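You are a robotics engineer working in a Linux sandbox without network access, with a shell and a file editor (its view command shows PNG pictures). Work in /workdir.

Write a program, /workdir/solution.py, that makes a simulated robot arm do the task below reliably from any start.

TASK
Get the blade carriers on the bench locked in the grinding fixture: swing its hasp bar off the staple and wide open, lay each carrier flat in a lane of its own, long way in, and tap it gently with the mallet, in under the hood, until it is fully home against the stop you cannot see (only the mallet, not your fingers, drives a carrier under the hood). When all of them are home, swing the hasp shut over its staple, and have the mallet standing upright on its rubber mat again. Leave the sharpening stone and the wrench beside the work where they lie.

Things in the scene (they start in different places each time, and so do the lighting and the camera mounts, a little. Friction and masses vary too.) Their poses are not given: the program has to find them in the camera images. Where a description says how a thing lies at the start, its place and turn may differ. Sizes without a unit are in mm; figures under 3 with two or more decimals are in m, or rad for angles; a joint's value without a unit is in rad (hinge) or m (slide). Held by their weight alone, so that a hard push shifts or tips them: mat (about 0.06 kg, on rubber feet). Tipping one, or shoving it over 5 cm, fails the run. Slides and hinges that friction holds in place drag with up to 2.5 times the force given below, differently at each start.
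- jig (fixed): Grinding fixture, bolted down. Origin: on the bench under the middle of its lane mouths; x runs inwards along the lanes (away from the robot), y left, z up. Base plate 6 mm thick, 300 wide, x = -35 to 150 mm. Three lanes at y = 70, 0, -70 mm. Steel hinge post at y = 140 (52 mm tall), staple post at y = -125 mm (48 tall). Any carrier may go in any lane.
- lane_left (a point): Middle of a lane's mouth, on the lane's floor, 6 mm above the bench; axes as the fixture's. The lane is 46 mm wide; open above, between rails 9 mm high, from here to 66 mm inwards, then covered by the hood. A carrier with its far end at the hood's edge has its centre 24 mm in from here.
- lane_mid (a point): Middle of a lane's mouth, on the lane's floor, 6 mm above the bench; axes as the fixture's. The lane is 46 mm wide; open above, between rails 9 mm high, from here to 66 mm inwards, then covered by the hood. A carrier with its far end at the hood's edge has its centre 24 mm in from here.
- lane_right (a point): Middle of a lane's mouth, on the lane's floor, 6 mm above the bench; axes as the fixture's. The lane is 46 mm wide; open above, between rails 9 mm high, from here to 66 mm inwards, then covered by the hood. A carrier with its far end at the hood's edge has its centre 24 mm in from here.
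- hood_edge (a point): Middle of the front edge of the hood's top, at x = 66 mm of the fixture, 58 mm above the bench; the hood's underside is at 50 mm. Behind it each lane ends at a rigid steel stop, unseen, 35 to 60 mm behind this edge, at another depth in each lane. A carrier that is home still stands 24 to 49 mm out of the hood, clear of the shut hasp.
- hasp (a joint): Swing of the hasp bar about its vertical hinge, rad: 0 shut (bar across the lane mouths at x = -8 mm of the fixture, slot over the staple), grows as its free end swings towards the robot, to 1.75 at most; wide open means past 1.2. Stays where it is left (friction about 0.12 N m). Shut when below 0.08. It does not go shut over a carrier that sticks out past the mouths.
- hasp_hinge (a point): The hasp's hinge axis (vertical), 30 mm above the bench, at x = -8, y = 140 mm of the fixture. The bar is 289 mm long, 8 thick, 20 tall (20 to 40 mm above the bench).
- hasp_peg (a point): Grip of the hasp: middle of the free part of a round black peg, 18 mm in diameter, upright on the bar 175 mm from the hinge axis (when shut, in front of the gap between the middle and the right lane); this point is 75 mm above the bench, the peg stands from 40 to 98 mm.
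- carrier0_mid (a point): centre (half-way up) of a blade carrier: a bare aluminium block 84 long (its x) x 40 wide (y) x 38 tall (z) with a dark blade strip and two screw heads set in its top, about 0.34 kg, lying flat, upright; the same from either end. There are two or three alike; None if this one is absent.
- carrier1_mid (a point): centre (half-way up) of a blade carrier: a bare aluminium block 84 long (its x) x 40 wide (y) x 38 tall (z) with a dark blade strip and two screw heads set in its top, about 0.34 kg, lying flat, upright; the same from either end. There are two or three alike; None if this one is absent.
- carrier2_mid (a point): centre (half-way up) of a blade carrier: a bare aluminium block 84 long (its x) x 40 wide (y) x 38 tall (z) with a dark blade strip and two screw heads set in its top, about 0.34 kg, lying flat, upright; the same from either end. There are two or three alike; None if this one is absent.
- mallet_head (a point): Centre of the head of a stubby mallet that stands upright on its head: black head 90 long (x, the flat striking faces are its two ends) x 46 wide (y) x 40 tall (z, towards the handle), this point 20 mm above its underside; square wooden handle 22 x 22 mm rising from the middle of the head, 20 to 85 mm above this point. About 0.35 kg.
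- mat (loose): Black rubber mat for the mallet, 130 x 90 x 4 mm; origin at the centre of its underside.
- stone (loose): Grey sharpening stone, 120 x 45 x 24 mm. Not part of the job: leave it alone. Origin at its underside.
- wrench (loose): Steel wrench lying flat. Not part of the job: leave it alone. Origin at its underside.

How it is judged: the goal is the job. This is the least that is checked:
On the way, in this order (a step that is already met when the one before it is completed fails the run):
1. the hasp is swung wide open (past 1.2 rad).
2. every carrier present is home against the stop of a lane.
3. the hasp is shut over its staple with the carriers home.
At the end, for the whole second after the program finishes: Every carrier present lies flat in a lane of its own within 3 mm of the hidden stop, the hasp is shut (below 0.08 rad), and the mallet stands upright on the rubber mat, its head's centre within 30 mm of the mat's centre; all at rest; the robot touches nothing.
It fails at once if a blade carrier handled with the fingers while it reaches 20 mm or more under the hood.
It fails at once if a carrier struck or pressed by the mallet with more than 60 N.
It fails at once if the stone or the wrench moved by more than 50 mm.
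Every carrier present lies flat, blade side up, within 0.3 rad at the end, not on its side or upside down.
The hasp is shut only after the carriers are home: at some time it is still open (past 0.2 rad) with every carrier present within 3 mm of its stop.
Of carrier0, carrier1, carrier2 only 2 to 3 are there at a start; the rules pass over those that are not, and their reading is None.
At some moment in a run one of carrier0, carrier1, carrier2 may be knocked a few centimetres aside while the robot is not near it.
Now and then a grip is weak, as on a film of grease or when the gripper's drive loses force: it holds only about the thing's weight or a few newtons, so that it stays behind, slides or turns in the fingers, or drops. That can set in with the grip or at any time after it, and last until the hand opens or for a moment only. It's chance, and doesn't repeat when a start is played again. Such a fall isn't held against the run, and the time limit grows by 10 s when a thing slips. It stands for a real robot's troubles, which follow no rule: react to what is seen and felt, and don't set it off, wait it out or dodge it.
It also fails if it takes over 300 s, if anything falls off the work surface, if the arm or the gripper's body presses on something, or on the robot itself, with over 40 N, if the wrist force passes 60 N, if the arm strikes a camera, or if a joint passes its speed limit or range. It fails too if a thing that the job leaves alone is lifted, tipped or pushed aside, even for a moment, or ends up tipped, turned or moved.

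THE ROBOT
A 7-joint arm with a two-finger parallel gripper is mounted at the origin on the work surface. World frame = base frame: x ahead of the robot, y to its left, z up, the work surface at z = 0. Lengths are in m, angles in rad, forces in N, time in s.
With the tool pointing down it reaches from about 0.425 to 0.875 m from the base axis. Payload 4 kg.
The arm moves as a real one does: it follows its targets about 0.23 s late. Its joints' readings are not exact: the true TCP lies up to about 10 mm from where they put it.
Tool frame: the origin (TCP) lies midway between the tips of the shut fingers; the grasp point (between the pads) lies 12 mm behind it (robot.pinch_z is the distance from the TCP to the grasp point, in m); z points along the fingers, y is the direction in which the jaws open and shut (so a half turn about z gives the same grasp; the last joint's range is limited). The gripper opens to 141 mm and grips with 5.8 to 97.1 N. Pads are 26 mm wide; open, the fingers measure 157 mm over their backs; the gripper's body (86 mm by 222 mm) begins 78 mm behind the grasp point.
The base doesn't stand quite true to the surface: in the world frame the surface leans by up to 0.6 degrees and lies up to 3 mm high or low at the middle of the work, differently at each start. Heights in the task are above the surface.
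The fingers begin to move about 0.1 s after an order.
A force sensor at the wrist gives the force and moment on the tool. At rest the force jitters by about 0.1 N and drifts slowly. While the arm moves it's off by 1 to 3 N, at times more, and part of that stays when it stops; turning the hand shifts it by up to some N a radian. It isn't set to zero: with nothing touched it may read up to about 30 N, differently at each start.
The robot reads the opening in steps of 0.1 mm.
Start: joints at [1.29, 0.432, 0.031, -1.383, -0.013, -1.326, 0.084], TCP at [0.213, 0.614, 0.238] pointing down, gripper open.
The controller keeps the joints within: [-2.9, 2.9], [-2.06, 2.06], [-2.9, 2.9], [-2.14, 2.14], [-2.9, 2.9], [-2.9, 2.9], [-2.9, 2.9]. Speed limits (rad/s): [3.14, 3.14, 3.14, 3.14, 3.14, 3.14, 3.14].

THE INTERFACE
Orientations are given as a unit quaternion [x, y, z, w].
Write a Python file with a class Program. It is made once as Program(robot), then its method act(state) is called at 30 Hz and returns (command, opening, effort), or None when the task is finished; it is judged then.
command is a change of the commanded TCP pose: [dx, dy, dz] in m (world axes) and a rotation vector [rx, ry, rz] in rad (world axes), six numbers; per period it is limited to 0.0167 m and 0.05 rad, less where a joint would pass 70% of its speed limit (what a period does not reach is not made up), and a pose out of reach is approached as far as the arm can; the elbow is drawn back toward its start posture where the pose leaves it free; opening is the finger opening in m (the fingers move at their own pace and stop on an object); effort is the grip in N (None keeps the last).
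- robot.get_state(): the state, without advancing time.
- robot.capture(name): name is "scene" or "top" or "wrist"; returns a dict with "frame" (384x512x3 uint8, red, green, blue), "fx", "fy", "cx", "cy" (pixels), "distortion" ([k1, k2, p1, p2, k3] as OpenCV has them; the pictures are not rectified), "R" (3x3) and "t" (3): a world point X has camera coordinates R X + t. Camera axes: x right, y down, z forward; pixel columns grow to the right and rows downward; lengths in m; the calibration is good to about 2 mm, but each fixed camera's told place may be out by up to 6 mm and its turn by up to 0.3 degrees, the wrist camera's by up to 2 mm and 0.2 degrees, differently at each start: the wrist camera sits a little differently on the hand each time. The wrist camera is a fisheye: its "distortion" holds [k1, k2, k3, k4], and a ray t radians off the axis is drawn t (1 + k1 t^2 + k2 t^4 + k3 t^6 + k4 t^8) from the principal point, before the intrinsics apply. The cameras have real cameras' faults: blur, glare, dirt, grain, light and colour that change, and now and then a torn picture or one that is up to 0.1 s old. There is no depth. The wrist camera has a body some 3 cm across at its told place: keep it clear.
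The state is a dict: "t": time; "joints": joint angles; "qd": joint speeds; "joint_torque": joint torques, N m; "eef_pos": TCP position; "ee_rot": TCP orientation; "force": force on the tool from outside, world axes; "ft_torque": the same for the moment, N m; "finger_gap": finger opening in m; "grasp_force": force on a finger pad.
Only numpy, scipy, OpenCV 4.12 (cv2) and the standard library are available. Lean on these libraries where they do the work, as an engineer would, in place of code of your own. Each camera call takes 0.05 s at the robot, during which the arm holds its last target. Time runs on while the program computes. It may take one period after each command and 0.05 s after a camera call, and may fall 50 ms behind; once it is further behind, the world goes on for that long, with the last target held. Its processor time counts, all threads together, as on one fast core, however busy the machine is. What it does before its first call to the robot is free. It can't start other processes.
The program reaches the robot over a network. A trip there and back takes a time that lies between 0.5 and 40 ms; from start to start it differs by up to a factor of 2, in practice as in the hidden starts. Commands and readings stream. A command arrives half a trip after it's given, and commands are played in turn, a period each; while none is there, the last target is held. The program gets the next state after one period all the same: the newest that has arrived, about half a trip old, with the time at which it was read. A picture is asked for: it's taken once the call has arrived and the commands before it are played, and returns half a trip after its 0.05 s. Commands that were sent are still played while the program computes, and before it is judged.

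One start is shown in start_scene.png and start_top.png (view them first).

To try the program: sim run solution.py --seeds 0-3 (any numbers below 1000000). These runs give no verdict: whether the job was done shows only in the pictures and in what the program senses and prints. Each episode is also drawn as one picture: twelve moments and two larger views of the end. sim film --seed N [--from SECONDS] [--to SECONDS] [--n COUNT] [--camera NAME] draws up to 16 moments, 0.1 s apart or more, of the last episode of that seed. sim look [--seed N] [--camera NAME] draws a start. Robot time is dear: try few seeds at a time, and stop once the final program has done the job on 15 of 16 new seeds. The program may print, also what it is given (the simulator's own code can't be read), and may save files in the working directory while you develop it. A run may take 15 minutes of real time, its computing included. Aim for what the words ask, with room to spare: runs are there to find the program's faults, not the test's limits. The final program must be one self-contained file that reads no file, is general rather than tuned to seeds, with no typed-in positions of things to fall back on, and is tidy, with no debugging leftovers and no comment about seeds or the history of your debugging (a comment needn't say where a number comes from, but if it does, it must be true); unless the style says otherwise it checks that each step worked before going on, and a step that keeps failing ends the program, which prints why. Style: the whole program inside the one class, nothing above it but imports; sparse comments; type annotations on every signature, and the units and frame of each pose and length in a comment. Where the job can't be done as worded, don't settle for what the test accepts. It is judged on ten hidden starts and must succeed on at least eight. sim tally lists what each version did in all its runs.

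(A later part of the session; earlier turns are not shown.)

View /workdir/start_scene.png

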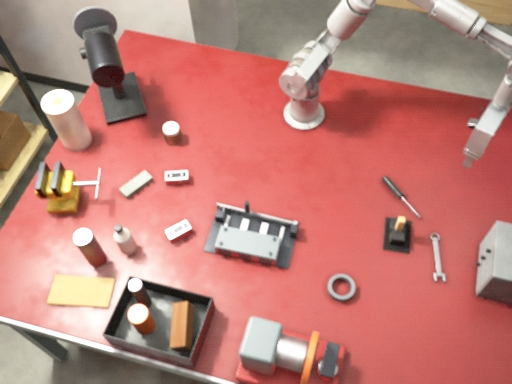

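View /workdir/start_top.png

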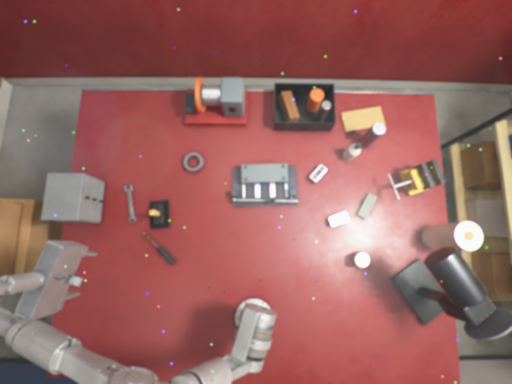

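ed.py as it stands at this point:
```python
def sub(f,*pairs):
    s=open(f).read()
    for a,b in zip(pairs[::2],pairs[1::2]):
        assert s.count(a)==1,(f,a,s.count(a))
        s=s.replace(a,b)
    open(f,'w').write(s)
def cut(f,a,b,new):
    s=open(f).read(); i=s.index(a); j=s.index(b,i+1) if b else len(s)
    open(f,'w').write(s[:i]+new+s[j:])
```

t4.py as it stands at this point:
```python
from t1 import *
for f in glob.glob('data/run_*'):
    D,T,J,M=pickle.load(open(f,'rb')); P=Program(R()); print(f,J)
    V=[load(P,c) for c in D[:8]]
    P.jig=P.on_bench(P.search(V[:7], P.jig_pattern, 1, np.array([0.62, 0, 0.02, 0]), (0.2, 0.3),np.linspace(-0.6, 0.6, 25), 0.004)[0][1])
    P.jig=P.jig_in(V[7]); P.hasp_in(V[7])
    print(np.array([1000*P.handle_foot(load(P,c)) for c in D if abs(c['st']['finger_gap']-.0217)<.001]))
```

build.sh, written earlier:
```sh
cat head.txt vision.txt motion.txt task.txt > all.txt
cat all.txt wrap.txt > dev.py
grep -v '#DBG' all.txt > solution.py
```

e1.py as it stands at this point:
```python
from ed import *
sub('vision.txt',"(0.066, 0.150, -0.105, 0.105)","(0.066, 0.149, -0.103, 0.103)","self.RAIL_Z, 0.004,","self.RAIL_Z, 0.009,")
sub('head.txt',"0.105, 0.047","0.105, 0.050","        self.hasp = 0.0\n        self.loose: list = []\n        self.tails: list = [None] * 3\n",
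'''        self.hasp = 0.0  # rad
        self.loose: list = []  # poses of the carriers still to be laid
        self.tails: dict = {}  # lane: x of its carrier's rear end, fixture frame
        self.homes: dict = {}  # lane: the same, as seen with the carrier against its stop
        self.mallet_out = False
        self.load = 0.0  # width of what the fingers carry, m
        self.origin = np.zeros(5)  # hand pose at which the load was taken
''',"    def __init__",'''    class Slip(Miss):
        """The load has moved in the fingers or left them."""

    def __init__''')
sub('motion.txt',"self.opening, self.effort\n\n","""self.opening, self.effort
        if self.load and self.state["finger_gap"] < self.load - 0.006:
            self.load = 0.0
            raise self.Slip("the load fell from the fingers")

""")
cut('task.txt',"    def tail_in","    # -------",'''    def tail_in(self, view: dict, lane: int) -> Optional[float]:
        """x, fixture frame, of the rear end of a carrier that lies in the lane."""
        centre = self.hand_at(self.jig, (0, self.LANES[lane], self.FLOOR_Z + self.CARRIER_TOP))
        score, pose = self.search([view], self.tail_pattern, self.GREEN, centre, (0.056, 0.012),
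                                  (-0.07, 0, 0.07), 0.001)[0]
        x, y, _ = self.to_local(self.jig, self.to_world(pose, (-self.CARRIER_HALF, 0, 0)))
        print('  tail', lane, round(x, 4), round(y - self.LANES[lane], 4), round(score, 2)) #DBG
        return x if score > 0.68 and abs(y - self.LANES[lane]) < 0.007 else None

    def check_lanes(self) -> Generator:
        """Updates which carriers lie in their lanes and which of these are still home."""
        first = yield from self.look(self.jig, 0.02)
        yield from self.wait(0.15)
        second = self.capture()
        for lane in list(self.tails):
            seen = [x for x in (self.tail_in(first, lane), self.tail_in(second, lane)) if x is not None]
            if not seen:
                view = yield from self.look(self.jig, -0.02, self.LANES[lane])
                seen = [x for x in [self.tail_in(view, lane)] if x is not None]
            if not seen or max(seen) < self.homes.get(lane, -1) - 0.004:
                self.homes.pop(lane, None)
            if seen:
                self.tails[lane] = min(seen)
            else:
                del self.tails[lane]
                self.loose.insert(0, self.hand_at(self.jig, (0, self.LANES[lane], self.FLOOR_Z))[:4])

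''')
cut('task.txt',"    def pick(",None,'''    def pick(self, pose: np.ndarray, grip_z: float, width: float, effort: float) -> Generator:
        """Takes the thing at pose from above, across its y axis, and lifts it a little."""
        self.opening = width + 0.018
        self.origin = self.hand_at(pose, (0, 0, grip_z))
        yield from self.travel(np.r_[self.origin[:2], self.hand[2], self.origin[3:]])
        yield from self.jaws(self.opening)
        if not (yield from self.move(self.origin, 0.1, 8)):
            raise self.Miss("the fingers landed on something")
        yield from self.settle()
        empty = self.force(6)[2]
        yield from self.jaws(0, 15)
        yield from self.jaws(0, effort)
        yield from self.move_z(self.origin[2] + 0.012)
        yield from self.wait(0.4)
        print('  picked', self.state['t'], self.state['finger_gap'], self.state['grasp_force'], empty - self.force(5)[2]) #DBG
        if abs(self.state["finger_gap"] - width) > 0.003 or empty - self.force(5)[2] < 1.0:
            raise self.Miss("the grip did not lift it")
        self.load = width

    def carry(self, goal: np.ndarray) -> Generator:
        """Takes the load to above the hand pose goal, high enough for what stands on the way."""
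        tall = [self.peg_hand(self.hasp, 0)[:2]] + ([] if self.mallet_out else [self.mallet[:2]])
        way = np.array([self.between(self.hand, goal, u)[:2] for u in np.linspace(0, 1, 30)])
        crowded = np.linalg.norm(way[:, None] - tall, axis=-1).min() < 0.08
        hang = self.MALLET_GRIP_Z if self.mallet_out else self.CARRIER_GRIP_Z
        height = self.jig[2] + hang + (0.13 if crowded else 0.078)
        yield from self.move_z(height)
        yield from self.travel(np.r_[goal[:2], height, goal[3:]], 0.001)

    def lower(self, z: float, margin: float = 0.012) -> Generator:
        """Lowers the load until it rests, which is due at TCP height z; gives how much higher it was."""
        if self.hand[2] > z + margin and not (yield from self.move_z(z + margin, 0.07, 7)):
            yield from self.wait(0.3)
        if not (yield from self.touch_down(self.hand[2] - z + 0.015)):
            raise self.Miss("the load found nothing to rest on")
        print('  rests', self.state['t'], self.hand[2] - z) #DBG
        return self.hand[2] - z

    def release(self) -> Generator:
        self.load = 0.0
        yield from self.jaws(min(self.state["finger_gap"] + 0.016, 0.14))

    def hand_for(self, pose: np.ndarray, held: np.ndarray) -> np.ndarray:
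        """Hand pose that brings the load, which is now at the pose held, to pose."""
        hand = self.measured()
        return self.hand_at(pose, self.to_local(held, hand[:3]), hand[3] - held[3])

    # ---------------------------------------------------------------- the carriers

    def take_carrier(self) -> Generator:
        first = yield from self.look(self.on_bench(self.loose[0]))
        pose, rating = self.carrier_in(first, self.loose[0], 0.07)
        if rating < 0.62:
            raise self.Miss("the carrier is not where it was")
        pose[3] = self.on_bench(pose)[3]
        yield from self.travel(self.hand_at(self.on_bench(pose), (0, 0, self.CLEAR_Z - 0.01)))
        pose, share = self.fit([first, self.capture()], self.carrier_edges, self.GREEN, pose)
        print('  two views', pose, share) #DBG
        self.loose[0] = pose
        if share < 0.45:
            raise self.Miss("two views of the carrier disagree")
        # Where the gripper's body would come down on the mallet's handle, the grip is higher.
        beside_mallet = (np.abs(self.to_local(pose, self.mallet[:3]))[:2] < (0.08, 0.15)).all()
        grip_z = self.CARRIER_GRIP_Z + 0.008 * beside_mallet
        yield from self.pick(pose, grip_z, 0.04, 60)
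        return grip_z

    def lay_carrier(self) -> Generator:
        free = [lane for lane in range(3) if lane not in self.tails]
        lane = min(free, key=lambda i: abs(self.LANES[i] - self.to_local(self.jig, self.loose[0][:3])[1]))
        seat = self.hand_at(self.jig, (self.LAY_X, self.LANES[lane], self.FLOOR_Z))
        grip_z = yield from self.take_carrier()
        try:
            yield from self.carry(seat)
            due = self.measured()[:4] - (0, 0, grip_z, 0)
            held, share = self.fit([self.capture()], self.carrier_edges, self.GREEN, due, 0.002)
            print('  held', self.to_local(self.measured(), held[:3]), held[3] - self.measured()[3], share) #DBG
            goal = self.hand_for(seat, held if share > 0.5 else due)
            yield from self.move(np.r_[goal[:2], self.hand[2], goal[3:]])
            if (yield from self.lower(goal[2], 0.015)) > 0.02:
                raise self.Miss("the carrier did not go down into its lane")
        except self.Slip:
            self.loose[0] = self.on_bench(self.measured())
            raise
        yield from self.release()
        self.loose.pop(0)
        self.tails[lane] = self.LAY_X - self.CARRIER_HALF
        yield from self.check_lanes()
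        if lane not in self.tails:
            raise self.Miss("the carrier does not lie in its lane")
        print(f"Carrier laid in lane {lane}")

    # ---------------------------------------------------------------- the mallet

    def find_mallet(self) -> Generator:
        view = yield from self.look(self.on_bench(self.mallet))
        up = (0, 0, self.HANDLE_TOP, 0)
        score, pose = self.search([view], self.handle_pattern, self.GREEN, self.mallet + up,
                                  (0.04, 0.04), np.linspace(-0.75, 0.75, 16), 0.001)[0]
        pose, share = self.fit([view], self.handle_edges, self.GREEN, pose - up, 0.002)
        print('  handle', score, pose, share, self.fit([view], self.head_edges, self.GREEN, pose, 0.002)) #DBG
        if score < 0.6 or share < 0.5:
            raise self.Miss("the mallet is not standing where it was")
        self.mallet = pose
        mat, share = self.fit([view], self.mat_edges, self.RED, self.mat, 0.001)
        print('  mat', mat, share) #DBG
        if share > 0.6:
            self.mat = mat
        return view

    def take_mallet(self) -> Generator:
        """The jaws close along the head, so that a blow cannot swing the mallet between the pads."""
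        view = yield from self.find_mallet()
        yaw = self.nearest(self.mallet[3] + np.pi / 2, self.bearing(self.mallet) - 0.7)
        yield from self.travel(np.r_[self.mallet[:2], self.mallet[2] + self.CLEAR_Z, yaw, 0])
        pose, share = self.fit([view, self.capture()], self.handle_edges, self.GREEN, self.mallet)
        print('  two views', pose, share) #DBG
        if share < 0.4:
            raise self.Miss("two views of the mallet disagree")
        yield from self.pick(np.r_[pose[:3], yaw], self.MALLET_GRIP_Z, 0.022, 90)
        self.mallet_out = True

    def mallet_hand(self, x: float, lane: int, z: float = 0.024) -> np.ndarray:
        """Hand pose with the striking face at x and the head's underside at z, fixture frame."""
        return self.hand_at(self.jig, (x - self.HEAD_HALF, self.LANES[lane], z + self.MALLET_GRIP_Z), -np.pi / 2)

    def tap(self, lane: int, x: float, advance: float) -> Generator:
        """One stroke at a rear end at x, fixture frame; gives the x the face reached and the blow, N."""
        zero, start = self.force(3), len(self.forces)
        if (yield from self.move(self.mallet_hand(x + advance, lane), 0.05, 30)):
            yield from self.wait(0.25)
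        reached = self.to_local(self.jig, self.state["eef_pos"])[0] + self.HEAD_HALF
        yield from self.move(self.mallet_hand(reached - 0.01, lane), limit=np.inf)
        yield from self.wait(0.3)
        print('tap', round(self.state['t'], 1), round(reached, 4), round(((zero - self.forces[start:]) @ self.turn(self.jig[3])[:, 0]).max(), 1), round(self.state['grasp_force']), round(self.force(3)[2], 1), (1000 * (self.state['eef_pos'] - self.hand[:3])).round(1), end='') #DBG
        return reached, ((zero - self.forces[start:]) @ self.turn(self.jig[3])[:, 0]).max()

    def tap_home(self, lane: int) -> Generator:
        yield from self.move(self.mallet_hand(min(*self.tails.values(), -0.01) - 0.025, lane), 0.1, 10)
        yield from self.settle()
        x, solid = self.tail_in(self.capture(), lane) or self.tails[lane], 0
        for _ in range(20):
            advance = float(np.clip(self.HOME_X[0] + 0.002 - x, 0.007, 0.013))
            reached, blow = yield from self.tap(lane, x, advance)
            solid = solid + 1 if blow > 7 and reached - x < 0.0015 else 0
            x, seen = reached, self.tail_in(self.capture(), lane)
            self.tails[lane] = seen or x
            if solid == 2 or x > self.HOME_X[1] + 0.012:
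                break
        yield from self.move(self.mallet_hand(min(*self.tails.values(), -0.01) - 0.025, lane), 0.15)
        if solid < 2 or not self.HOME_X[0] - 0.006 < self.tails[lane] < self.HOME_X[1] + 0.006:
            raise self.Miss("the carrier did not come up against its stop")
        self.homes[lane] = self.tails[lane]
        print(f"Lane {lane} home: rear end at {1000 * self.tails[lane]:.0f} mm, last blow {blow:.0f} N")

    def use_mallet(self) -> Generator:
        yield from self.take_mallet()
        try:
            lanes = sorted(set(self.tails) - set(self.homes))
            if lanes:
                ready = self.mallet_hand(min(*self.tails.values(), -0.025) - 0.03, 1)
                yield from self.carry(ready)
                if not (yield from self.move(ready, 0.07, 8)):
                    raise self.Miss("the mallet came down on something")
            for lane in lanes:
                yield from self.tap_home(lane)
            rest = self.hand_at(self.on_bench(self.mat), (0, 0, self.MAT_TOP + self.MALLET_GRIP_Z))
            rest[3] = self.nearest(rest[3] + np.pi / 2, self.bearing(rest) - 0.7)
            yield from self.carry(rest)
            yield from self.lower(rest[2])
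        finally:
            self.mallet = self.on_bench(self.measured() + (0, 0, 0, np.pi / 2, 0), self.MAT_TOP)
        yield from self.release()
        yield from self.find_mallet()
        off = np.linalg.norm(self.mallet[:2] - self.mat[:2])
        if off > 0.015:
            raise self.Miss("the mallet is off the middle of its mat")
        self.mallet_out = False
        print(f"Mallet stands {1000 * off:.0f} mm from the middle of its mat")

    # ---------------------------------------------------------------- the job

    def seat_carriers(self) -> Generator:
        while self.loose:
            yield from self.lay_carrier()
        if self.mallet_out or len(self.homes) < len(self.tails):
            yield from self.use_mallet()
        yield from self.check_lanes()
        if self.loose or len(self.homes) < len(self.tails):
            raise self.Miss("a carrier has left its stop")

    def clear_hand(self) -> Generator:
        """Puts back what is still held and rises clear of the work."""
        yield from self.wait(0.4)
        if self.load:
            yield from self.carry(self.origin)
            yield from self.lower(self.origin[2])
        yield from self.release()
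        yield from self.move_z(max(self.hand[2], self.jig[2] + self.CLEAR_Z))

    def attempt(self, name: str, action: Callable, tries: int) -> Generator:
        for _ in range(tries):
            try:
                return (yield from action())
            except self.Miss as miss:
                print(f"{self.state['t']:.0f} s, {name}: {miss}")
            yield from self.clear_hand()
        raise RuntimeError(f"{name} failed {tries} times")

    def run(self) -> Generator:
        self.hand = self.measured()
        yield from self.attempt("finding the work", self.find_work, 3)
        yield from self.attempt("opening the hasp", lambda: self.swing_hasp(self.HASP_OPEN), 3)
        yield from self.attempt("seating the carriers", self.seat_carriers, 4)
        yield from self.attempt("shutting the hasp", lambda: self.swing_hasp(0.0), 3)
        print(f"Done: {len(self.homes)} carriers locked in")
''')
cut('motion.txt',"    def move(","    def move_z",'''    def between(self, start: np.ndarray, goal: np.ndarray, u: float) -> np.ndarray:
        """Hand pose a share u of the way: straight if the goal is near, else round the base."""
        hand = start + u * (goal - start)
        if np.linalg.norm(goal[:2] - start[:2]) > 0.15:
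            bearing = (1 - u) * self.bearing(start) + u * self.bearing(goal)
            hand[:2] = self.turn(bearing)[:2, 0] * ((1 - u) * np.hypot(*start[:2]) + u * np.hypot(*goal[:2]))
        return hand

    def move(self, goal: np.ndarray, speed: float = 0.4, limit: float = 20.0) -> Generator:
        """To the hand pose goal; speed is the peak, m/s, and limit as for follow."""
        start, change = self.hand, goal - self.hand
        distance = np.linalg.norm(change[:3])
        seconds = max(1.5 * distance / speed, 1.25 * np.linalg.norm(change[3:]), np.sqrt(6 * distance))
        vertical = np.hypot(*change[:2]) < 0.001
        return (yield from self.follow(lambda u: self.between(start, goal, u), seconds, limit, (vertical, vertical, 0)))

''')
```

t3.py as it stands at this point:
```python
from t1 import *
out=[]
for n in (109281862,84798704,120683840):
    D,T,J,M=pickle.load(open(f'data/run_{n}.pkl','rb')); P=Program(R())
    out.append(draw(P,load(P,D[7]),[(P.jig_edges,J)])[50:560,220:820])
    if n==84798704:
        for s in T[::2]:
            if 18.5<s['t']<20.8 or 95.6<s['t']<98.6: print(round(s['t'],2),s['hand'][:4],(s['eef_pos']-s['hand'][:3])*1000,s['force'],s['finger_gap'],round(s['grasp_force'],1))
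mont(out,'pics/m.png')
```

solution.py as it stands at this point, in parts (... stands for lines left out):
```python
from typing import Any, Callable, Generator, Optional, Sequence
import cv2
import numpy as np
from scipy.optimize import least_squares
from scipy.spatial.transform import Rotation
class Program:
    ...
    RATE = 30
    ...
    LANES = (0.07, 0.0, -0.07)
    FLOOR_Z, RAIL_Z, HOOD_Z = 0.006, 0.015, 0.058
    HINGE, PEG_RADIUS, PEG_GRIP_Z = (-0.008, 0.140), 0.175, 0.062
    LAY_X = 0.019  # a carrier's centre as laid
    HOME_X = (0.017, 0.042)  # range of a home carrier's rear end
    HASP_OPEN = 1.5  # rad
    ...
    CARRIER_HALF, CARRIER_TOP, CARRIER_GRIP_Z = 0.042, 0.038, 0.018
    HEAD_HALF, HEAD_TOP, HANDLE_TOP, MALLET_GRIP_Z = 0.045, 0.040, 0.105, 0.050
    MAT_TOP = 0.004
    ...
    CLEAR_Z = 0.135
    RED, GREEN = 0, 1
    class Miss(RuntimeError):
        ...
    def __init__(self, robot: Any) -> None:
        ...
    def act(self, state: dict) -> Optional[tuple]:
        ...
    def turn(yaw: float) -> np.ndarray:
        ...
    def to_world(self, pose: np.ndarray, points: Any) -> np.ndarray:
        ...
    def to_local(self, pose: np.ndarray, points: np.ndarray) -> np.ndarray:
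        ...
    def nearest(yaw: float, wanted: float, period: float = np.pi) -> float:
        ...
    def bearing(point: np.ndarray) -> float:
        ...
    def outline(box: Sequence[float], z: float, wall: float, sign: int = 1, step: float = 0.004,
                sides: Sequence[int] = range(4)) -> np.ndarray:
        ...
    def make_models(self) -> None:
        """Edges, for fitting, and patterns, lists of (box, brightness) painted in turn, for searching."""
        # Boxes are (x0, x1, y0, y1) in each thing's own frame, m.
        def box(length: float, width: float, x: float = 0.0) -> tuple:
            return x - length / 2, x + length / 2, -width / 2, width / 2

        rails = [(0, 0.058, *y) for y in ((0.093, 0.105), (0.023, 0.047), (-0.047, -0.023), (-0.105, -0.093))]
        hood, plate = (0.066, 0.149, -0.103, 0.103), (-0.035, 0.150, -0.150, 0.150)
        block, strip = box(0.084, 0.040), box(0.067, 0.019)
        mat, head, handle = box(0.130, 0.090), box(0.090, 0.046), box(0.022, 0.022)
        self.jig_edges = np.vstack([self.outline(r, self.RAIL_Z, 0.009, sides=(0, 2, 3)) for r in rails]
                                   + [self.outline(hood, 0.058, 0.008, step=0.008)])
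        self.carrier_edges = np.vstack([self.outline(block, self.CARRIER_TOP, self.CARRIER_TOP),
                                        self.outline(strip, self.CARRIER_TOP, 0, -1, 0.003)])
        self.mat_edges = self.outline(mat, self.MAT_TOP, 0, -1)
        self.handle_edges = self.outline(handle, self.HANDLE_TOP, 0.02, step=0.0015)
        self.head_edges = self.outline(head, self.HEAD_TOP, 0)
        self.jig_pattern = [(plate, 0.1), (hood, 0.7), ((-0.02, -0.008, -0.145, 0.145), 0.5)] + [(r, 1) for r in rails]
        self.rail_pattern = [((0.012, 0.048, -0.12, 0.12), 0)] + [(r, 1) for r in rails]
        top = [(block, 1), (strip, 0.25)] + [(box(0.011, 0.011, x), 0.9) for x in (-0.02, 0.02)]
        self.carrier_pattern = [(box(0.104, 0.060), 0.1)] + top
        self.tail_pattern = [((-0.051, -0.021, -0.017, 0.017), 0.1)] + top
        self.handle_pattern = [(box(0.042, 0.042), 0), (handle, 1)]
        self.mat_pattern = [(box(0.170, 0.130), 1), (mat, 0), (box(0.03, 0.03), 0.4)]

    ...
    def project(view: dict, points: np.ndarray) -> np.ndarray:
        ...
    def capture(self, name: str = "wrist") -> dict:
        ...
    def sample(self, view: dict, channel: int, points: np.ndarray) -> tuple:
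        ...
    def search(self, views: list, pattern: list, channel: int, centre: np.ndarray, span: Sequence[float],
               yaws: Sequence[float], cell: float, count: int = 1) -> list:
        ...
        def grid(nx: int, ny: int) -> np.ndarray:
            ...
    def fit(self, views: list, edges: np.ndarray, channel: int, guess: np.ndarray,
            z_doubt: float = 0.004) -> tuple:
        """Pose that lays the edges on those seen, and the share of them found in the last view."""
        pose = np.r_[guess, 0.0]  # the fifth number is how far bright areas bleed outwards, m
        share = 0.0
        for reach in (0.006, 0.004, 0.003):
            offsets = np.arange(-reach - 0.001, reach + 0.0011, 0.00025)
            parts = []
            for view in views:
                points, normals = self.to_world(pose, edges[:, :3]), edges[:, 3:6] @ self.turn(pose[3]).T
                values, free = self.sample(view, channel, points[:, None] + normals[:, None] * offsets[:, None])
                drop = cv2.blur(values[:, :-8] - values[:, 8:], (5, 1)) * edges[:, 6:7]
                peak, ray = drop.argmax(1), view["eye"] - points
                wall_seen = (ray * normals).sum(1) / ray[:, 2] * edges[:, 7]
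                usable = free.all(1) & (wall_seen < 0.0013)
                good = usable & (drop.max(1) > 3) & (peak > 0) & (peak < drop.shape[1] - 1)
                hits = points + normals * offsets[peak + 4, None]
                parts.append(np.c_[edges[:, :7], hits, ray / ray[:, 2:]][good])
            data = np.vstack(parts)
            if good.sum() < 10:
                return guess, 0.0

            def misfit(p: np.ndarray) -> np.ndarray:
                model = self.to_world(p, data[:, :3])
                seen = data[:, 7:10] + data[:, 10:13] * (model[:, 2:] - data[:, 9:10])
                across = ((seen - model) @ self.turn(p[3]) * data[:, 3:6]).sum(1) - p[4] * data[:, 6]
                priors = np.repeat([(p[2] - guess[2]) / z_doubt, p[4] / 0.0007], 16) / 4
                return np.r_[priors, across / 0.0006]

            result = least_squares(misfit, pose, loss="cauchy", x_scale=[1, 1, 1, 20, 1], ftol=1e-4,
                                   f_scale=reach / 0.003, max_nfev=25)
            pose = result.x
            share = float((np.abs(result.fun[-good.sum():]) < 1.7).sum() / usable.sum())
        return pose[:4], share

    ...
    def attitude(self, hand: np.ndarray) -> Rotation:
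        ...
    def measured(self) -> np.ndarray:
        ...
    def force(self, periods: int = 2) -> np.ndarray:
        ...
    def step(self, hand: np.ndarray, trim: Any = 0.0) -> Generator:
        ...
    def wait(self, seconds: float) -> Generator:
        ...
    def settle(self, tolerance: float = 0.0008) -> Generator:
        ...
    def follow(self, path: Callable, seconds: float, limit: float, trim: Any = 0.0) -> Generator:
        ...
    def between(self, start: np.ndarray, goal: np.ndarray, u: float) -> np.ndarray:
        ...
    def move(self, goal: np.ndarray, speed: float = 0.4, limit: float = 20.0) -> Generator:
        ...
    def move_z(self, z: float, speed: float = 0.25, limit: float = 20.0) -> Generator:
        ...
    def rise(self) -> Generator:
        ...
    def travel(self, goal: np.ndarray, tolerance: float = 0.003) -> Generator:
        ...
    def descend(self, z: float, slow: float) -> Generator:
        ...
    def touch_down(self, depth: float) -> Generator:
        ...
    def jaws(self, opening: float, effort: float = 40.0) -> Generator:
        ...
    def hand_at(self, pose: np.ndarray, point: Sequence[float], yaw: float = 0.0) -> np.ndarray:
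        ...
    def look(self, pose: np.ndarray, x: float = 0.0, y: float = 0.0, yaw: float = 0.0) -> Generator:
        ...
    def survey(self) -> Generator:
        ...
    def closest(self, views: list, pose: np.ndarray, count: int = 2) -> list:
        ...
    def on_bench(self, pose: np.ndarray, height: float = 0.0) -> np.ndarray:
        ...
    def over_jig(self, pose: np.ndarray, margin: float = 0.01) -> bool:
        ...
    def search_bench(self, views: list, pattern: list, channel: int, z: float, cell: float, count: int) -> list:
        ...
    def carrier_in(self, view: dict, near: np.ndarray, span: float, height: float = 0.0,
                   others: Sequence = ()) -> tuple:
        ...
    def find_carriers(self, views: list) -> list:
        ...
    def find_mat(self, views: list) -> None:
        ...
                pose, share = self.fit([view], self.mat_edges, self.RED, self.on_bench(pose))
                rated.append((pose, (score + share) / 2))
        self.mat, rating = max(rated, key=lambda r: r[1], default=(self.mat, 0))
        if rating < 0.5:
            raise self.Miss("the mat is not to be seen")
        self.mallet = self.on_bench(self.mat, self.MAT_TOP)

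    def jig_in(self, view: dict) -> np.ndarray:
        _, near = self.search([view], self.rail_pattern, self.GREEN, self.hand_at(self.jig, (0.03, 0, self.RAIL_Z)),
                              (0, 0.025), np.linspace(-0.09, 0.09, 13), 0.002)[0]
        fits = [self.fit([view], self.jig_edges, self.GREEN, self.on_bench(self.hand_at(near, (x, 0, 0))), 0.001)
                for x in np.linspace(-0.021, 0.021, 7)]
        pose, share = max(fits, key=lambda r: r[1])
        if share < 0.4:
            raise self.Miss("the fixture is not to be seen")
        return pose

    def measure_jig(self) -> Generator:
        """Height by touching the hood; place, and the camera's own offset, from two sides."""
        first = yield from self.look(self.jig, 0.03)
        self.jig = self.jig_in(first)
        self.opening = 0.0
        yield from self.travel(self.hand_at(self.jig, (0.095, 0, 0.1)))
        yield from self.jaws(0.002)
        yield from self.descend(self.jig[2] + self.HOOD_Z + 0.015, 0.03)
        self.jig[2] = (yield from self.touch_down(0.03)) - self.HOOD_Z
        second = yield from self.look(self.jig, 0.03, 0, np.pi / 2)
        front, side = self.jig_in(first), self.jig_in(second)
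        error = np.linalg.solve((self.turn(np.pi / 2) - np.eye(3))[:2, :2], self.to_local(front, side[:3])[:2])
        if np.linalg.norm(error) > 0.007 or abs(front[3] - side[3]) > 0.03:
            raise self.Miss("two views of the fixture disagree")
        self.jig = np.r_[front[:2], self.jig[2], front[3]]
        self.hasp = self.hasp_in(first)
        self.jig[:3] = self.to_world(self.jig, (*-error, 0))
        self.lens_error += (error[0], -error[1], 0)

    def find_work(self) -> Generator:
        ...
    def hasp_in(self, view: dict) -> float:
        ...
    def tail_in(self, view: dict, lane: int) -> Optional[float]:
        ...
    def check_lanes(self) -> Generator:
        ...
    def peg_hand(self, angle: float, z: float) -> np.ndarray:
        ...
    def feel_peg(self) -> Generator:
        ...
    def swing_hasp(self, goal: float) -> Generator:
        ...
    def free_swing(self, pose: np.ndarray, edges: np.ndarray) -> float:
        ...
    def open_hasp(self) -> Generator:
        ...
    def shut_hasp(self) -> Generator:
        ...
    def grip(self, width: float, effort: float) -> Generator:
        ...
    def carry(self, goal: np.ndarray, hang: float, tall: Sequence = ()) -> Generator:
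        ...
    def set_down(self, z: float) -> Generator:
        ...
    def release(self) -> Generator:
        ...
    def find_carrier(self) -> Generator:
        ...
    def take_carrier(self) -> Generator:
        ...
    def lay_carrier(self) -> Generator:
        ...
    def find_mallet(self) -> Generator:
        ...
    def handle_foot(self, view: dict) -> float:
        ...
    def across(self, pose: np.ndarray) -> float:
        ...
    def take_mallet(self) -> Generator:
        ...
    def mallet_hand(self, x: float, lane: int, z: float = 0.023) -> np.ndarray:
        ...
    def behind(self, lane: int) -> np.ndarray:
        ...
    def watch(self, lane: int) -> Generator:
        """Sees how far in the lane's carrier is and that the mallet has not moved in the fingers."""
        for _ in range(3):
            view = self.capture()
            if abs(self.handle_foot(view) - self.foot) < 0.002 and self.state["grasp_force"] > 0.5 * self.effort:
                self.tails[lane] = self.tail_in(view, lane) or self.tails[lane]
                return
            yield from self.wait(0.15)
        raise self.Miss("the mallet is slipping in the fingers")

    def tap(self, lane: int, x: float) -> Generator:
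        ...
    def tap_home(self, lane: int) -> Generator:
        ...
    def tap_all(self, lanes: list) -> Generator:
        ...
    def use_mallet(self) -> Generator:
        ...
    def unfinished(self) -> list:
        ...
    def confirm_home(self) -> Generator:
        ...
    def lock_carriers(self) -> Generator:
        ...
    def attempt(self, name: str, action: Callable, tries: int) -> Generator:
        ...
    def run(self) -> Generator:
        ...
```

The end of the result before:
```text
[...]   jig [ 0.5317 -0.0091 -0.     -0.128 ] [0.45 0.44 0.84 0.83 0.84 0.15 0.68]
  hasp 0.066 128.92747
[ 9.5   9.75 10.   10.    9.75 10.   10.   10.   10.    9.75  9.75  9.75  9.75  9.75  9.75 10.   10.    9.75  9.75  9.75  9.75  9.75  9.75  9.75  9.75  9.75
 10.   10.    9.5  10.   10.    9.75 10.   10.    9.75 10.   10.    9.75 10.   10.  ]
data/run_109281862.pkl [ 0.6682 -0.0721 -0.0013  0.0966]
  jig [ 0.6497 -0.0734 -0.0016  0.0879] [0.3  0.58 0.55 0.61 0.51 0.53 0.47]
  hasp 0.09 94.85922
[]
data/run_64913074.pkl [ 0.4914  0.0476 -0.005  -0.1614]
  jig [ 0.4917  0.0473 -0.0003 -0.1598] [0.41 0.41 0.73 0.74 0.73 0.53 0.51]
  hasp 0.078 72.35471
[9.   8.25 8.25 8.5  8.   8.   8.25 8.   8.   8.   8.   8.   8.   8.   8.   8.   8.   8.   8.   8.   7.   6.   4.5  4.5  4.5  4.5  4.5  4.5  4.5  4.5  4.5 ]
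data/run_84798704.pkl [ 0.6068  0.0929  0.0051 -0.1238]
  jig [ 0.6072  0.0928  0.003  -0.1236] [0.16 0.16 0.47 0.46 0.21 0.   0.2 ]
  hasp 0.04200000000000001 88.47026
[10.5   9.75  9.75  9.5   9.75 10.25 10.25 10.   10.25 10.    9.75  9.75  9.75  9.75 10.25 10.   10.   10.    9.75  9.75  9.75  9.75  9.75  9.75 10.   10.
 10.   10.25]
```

```bash
cd /workdir; cat > e3.py <<'E'
from ed import *
sub('vision.txt',"        pose = np.r_[guess, 0.0]  # the fifth number is how far bright areas bleed outwards, m\n",
"""        # After the pose come, for each level of edges, the metres by which bright areas bleed outwards.
        level = np.unique(edges[:, 2], return_inverse=True)[1]
        pose = np.r_[guess, np.zeros(level.max() + 1)]
""","ray / ray[:, 2:]][good]","ray / ray[:, 2:], level][good]",
"""sum(1) - p[4] * data[:, 6]
                priors = np.repeat([(p[2] - guess[2]) / z_doubt, p[4] / 0.0007], 16) / 4
                return np.r_[priors, across / 0.0006]""","""sum(1)
                bleed = p[4:][data[:, 13].astype(int)] * data[:, 6]
                priors = np.repeat(np.r_[(p[2] - guess[2]) / z_doubt, p[4:] / 0.0007], 16) / 4
                return np.r_[priors, (across - bleed) / 0.0006]""",
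"x_scale=[1, 1, 1, 20, 1]",'x_scale="jac"',"self.outline(hood, 0.058, 0.008, step=0.008)","self.outline(hood, self.HOOD_Z, 0.008, step=0.006)")
sub('task.txt',"- self.foot) < 0.002 ","- self.foot) < 0.0023 ")
E
python3 e3.py; sh build.sh; sed -i '$d' t4.py; cat >> t4.py <<'E'
    if '1092' in f or '8479' in f: out=globals().get('out',[])+[draw(P,V[7],[(P.jig_edges,P.jig)])[50:460,220:820]]
mont(out,'pics/m.png',2)
E
python3 t4.py
```

View /workdir/pics/m.png

```text
data/run_120683840.pkl [ 0.5456  0.1062 -0.0041 -0.178 ]
  jig [ 0.545   0.1063 -0.0023 -0.1778] [0.47 0.5  0.78 0.8  0.68 0.7  0.54]
  hasp 0.018000000000000002 125.567375
data/run_85689639.pkl [ 0.5314 -0.009  -0.0001 -0.1301]
  jig [ 0.5316 -0.009   0.0008 -0.129 ] [0.43 0.44 0.88 0.87 0.86 0.   0.  ]
  hasp 0.062 128.7715
data/run_109281862.pkl [ 0.6682 -0.0721 -0.0013  0.0966]
  jig [ 0.6494 -0.0737 -0.0004  0.0926] [0.33 0.75 0.76 0.77 0.47 0.5  0.46]
  hasp 0.08600000000000001 95.45524
data/run_64913074.pkl [ 0.4914  0.0476 -0.005  -0.1614]
  jig [ 0.4908  0.0475  0.0006 -0.1608] [0.38 0.37 0.8  0.78 0.8  0.79 0.52]
  hasp 0.07 73.657845
data/run_84798704.pkl [ 0.6068  0.0929  0.0051 -0.1238]
  jig [ 0.6076  0.0914  0.0017 -0.1244] [0.25 0.24 0.52 0.52 0.2  0.23 0.26]
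  hasp 0.046 87.99501
```

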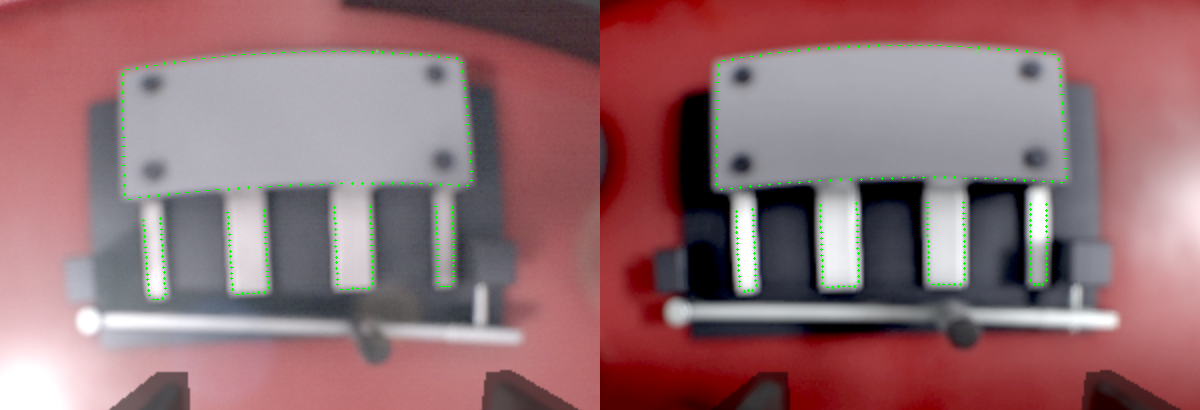

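```bash
cd /workdir; cat > e4.py <<'E'
from ed import *
sub('task.txt',"def jig_in(self, view: dict)","def jig_in(self, view: dict, z_doubt: float)","(x, 0, 0))), 0.001)","(x, 0, 0))), z_doubt)","self.jig = self.jig_in(first)","self.jig = self.jig_in(first, 0.015)","self.jig_in(first), self.jig_in(second)","self.jig_in(first, 0.005), self.jig_in(second, 0.005)")
E
python3 e4.py; sh build.sh; sim run dev.py --seeds 9,12,13,14 > log.txt; grep -v '^ *tap' log.txt; grep 'home:' log.txt
```

```text
seed 9: ran (151.35 s, 2.07 s of it while the program computed)
  peaks (forces smoothed over 0.04 s; joint_speed as a share of its limit): {'wrist_N': 11.33, 'joint_speed': 0.38}
  printed:
      mats [0.74 0.71 0.35 0.34]
      carriers [0.87 0.85 0.41 0.29 0.43 0.17 0.23 0.32 0.14]
      jig [ 0.6495 -0.0737 -0.0008  0.0922] [0.27 0.7  0.71 0.72 0.47 0.49 0.49]
      hood -0.0013157283058342906
      jig [ 0.6496 -0.0737 -0.0011  0.0908] [0.3  0.3  0.73 0.72 0.73 0.53 0.46]
      jig [ 0.6503 -0.0735 -0.002   0.0926] [0.38 0.4  0.09 0.83 0.85 0.66 0.57]
      lens error [-0.0003 -0.0004]
      hasp 0.09 101.97343
    Found the fixture, the mat and 2 carriers
    Hasp swung to 1.50 rad
      carrier [ 0.4838 -0.2705 -0.0013  0.1518] [ 0.4838 -0.2706  0.0048  0.1447] 0.859091164702076
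      two views [ 0.4841 -0.2706  0.004   0.1489] 0.7962962962962963
      grip 38.1333 0.039712 60.00047206878662
      held [ 0.0012  0.0005 -0.0168] 0.010329601970599234 1.0
      rests 45.4333 0.0036
      [L2 -24 1 0.86]  [L2 -24 1 0.84]Carrier laid in lane 2
      carrier [ 0.4113  0.2495 -0.0013  0.0456] [0.4105 0.2508 0.0022 0.0473] 0.8434488374297902
      two views [0.4107 0.2505 0.0018 0.0445] 0.7592592592592593
      grip 55.5167 0.039712 59.80219066143036
      held [ 0.0016  0.0005 -0.0155] 0.022469270587125792 0.868421052631579
      rests 63.35 0.0023
      [L2 -46 3 0.90]  [L2 -46 3 0.89]  [L0 -25 -1 0.90]  [L0 -25 -1 0.90]Carrier laid in lane 0
      handle 0.7472906708717346 [ 0.5738  0.3925  0.004  -0.0281] 1.0
      head -0.001180009701068606
      grip 77.6583 0.021624 89.98252987861633
     foot 0.3  [L0 -24 1 0.90]
     foot 0.0  [L2 -45 5 0.90]
      rests 129.0 0.0015
      handle 0.6696125268936157 [ 0.5677  0.3911  0.0027 -0.182 ] 0.8541666666666666
    Mallet stands 3 mm from the middle of its mat
      [L2 38 4 0.90]  [L2 38 3 0.90]  [L0 30 -2 0.89]  [L0 30 -2 0.89]Hasp swung to -0.01 rad
      hasp 0.0020000000000000018 75.92205
      [L2 38 3 0.91]  [L2 38 3 0.91]  [L0 30 -2 0.89]  [L0 30 -2 0.90]Done: 2 carriers home, hasp seen at 0.002 rad
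    data/run_109281862.pkl
seed 12: ran (186.62 s, 1.97 s of it while the program computed)
  peaks (forces smoothed over 0.04 s; joint_speed as a share of its limit): {'wrist_N': 11.45, 'joint_speed': 0.39}
  printed:
      mats [0.52 0.54 0.05 0.3  0.23 0.23]
      carriers [0.86 0.9  0.88 0.32 0.21 0.06 0.17 0.4  0.19]
      jig [ 0.6068  0.0924  0.0049 -0.1244] [0.29 0.3  0.55 0.57 0.06 0.36 0.35]
      hood 0.0030676773541065613
      jig [ 0.6068  0.0926  0.0052 -0.1247] [0.31 0.28 0.56 0.55 0.55 0.32 0.31]
      jig [ 0.6056  0.0906  0.0051 -0.1222] [0.28 0.27 0.55 0.55 0.59 0.34 0.26]
      lens error [-0.0006  0.0015]
      hasp 0.038000000000000006 70.9611
    Found the fixture, the mat and 3 carriers
    Hasp swung to 0.88 rad
      carrier [0.5075 0.2406 0.0031 1.081 ] [0.5096 0.2394 0.0054 1.0824] 0.9446929041611947
      two views [0.5097 0.2397 0.0041 1.0828] 0.8611111111111112
      grip 37.35 0.039712 59.99458730220795
      held [ 0.0016 -0.0001 -0.0157] -0.02163955996552963 0.9736842105263158
      rests 44.6 0.0028
      [L0 -25 -1 0.93]  [L0 -25 -1 0.93]Carrier laid in lane 0
    Hasp swung to 1.49 rad
      carrier [ 0.4505 -0.4714  0.0031 -1.5966] [ 0.4497 -0.4735  0.0086 -1.6013] 0.9339442253112793
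      two views [ 0.4496 -0.4737  0.0081 -1.6028] 0.9629629629629629
      grip 63.8917 0.039712 60.01241326332092
      held [ 0.001  -0.0006 -0.0163] -0.011340824483344503 0.8648648648648649
      rests 72.6083 0.0035
      [L0 -25 -1 0.93]  [L0 -25 -1 0.93]  [L2 -23 1 0.90]  [L2 -23 1 0.90]Carrier laid in lane 2
      carrier [0.5799 0.3905 0.0031 1.9963] [0.6527 0.4007 0.0023 1.9974] 0.9464360475540161
      two views [0.6528 0.4008 0.0027 1.9927] 0.9814814814814815
      grip 83.8667 0.039712 59.99620199203491
      held [ 0.0007 -0.0001 -0.0161] -0.017614614242765947 0.9210526315789473
      rests 92.1167 0.0011
      [L0 -25 -1 0.93]  [L0 -25 -1 0.92]  [L2 -23 1 0.90]  [L2 -23 1 0.89]  [L1 -24 0 0.92]  [L1 -24 -1 0.92]Carrier laid in lane 1
      handle 0.8937429189682007 [ 0.551  -0.3856  0.004   0.5481] 0.9583333333333334
      handle 0.8724827766418457 [ 0.5508 -0.3836  0.004   0.5514] 1.0
      head 0.004785949339185137
      grip 106.6833 0.021624 89.99592304229736
     foot 0.0  [L0 -25 0 0.91]
     foot 0.0  [L1 -25 1 0.91]
     foot 0.0  [L2 -24 1 0.91]
      rests 163.8167 0.0025
      handle 0.907253623008728 [ 0.535  -0.3683  0.0071  0.4501] 1.0
    Mallet stands 1 mm from the middle of its mat
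      [L0 30 -4 0.91]  [L0 30 -4 0.92]  [L2 38 3 0.90]  [L2 38 3 0.91]  [L1 22 -1 0.93]  [L1 22 -1 0.93]Hasp swung to -0.00 rad
      hasp -0.0019999999999999983 78.39648
      [L0 30 -4 0.91]  [L0 30 -4 0.92]  [L2 38 3 0.89]  [L2 38 3 0.91]  [L1 22 -1 0.93]  [L1 22 -1 0.93]Done: 3 carriers home, hasp seen at -0.002 rad
    data/run_84798704.pkl
seed 13: ran (188.77 s, 1.71 s of it while the program computed)
  peaks (forces smoothed over 0.04 s; joint_speed as a share of its limit): {'wrist_N': 13.5, 'joint_speed': 0.38}
  printed:
      mats [0.77 0.71 0.16 0.38 0.27 0.27]
      carriers [0.9  0.84 0.88 0.45 0.15 0.2  0.17 0.43 0.29 0.14]
      jig [ 0.6159  0.0235  0.0027 -0.0958] [0.44 0.84 0.83 0.52 0.53 0.53 0.42]
      hood -6.53991387466607e-05
      jig [ 0.6159  0.0235  0.0026 -0.0955] [0.41 0.45 0.83 0.83 0.84 0.53 0.53]
      jig [ 0.6174  0.0236  0.0007 -0.097 ] [0.46 0.46 0.42 0.83 0.84 0.6  0.42]
      lens error [-0.0006 -0.0009]
      hasp 0.010000000000000002 103.228386
    Found the fixture, the mat and 3 carriers
    Hasp swung to 1.50 rad
      carrier [ 0.3643 -0.3154 -0.0001 -0.1444] [ 0.3649 -0.314   0.0049 -0.1505] 0.8922926323898768
      two views [ 0.3652 -0.3142  0.0037 -0.1471] 0.7592592592592593
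      grip 40.1083 0.039712 59.97641086578369
      held [ 0.0014  0.0007 -0.0156] 0.01229270335417118 1.0
      rests 47.6833 0.0029
      [L2 -24 -1 0.92]  [L2 -24 -1 0.92]Carrier laid in lane 2
      carrier [ 0.4641 -0.3838 -0.0001 -1.5458] [ 0.4663 -0.3838  0.0057 -1.5449] 0.945116139064401
      two views [ 0.4663 -0.3839  0.0052 -1.5449] 0.8796296296296297
      grip 57.95 0.039712 59.95491564273834
      held [ 0.0013  0.001  -0.0177] 0.012003268416493698 1.0
      rests 65.2583 0.0052
      [L2 -24 -1 0.92]  [L2 -24 -1 0.92]  [L1 -24 -1 0.92]  [L1 -24 -0 0.92]Carrier laid in lane 1
      carrier [ 0.5268  0.2971 -0.0001  0.5418] [0.5352 0.351  0.0026 0.4571] 0.8605831296173567
      two views [0.5354 0.3512 0.0039 0.456 ] 0.7962962962962963
      grip 75.0167 0.039712 28.55680078268051
    At 75 s, locking the carriers in: the grip is weak
      [L2 -24 -1 0.92]  [L2 -24 -1 0.92]  [L1 -24 -0 0.92]  [L1 -24 -1 0.92]  carrier [ 0.5352  0.351  -0.0001  0.4571] [0.5354 0.3507 0.0039 0.4452] 0.896243001444865
      two views [0.5357 0.3507 0.0039 0.4468] 0.9166666666666666
      grip 85.5167 0.039576 59.977306723594666
      held [ 0.0006  0.0004 -0.0257] 0.019739911217215522 0.9
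      rests 92.8583 0.0028
      [L2 -24 -1 0.93]  [L2 -24 -1 0.92]  [L1 -24 -1 0.92]  [L1 -24 -1 0.91]  [L0 -24 -1 0.92]  [L0 -24 -1 0.92]Carrier laid in lane 0
      handle 0.8695120811462402 [ 0.4892  0.4285  0.004  -0.161 ] 0.9583333333333334
      head 0.0027589115487187633
      grip 107.4 0.021624 89.99620346631673
     foot -0.3  [L0 -23 -0 0.91]
     foot -0.8  [L1 -24 1 0.91]
     foot -0.3  [L2 -24 0 0.92]
      rests 166.5833 0.0029
      handle 0.856609046459198 [0.4884 0.4247 0.0039 0.0446] 1.0
    Mallet stands 0 mm from the middle of its mat
      [L2 38 2 0.88]  [L2 38 2 0.89]  [L1 22 1 0.93]  [L1 22 -0 0.92]  [L0 30 -3 0.91]  [L0 30 -3 0.92]Hasp swung to -0.01 rad
      hasp 0.0020000000000000018 101.51992
      [L2 38 2 0.89]  [L2 38 2 0.89]  [L1 22 1 0.93]  [L1 22 1 0.93]  [L0 30 -3 0.92]  [L0 30 -3 0.92]Done: 3 carriers home, hasp seen at 0.002 rad
    data/run_63903305.pkl
seed 14: ran (175.17 s, 1.8 s of it while the program computed)
  peaks (forces smoothed over 0.04 s; joint_speed as a share of its limit): {'wrist_N': 12.35, 'joint_speed': 0.4}
  printed:
      mats [0.73 0.66 0.23 0.3  0.35 0.3  0.33 0.19]
      carriers [0.91 0.86 0.85 0.21 0.44 0.24 0.35 0.2  0.07]
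      jig [ 0.6032 -0.1397  0.0027  0.1247] [0.4  0.36 0.78 0.77 0.63 0.61 0.49]
      hood 0.002169526716649592
      jig [ 0.6033 -0.1399  0.0025  0.1254] [0.31 0.36 0.79 0.78 0.77 0.65 0.55]
      jig [ 0.6047 -0.1419  0.0022  0.1249] [0.39 0.45 0.82 0.82 0.83 0.64 0.62]
      lens error [-0.0017  0.0005]
      hasp 0.07400000000000001 86.69222
    Found the fixture, the mat and 3 carriers
    Hasp swung to 1.50 rad
      carrier [0.4857 0.2997 0.0022 1.6372] [0.4878 0.3003 0.0032 1.6351] 0.9322172049748696
      two views [0.4879 0.3007 0.0023 1.6364] 0.8796296296296297
      grip 39.0917 0.039712 60.004963874816895
      held [ 0.0014  0.0002 -0.0155] -0.0024368133905051936 0.9736842105263158
      rests 46.5667 0.0025
      [L0 -25 -1 0.93]  [L0 -25 -1 0.93]Carrier laid in lane 0
      carrier [ 0.4976  0.4149  0.0022 -0.2846] [ 0.5003  0.4153  0.0012 -0.3054] 0.9172388855683602
      two views [ 0.5005  0.4153  0.001  -0.3095] 0.8518518518518519
      grip 57.475 0.039712 59.93789255619049
      held [ 0.0003 -0.0002 -0.0167] 0.002753440657811218 0.918918918918919
      rests 64.9917 0.002
      [L0 -25 -1 0.92]  [L0 -25 -1 0.93]  [L1 -24 0 0.91]  [L1 -24 0 0.92]Carrier laid in lane 1
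      carrier [ 0.5835 -0.3521  0.0022 -0.0519] [ 0.5783 -0.3557  0.007  -0.0606] 0.8994149747541396
      two views [ 0.5785 -0.3558  0.0056 -0.0581] 0.8611111111111112
      grip 74.5333 0.039712 59.991230964660645
      held [ 0.0005  0.0002 -0.0183] 0.010418159447245084 1.0
      rests 81.1083 0.003
      [L0 -25 -1 0.92]  [L0 -25 -1 0.93]  [L1 -35 4 0.90]  [L1 -35 4 0.91]  [L2 -24 0 0.90]  [L2 -24 0 0.91]Carrier laid in lane 2
      handle 0.9314447641372681 [ 0.3403 -0.2475  0.004  -0.2343] 1.0
      head 0.0016056289107065913
      grip 94.9583 0.021624 89.99240040779114
     foot 0.8  [L0 -25 0 0.92]
     foot 0.5  [L1 -35 4 0.92]
     foot 0.3  [L2 -24 -1 0.92]
      rests 153.2667 -0.0005
      handle 0.9352251887321472 [ 0.341  -0.2496  0.0062 -0.0565] 1.0
    Mallet stands 0 mm from the middle of its mat
      [L0 30 -0 0.91]  [L0 30 1 0.91]  [L1 22 3 0.93]  [L1 22 3 0.93]  [L2 38 3 0.92]  [L2 38 3 0.93]Hasp swung to -0.00 rad
      hasp -0.0019999999999999983 90.933525
      [L0 30 1 0.90]  [L0 30 -0 0.91]  [L1 22 3 0.93]  [L1 22 3 0.93]  [L2 38 3 0.92]  [L2 38 3 0.92]Done: 3 carriers home, hasp seen at -0.002 rad
    data/run_65826167.pkl
seed 9 drawn, picture: /workdir/pics/film_12_9.png
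seed 12 drawn, picture: /workdir/pics/film_12_12.png
seed 13 drawn, picture: /workdir/pics/film_12_13.png
seed 14 drawn, picture: /workdir/pics/film_12_14.png
4 run
       tap 32.0 10.9N foot 0.8  [L0 30 -1 0.91]Lane 0 home: rear end at 30 mm, last blow 11 N
       tap 39.1 9.5N foot 0.0  [L2 37 3 0.87]Lane 2 home: rear end at 37 mm, last blow 10 N
       tap 31.4 11.0N foot 0.3  [L0 30 -2 0.90]Lane 0 home: rear end at 30 mm, last blow 11 N
       tap 23.1 9.9N foot -0.3  [L1 21 -2 0.88]Lane 1 home: rear end at 21 mm, last blow 10 N
       tap 38.8 10.6N foot 0.0  [L2 37 1 0.86]Lane 2 home: rear end at 37 mm, last blow 11 N
       tap 31.5 10.9N foot -0.5  [L0 30 -2 0.89]Lane 0 home: rear end at 30 mm, last blow 11 N
       tap 23.2 11.3N foot -0.3  [L1 22 -0 0.85]Lane 1 home: rear end at 22 mm, last blow 11 N
       tap 38.9 9.9N foot -0.3  [L2 38 -0 0.86]Lane 2 home: rear end at 38 mm, last blow 10 N
       tap 31.7 9.9N foot 0.5  [L0 31 1 0.90]Lane 0 home: rear end at 31 mm, last blow 10 N
       tap 22.9 9.3N foot 0.5  [L1 22 2 0.90]Lane 1 home: rear end at 22 mm, last blow 9 N
       tap 38.1 8.5N foot 0.8  [L2 37 2 0.89]Lane 2 home: rear end at 37 mm, last blow 9 N
```

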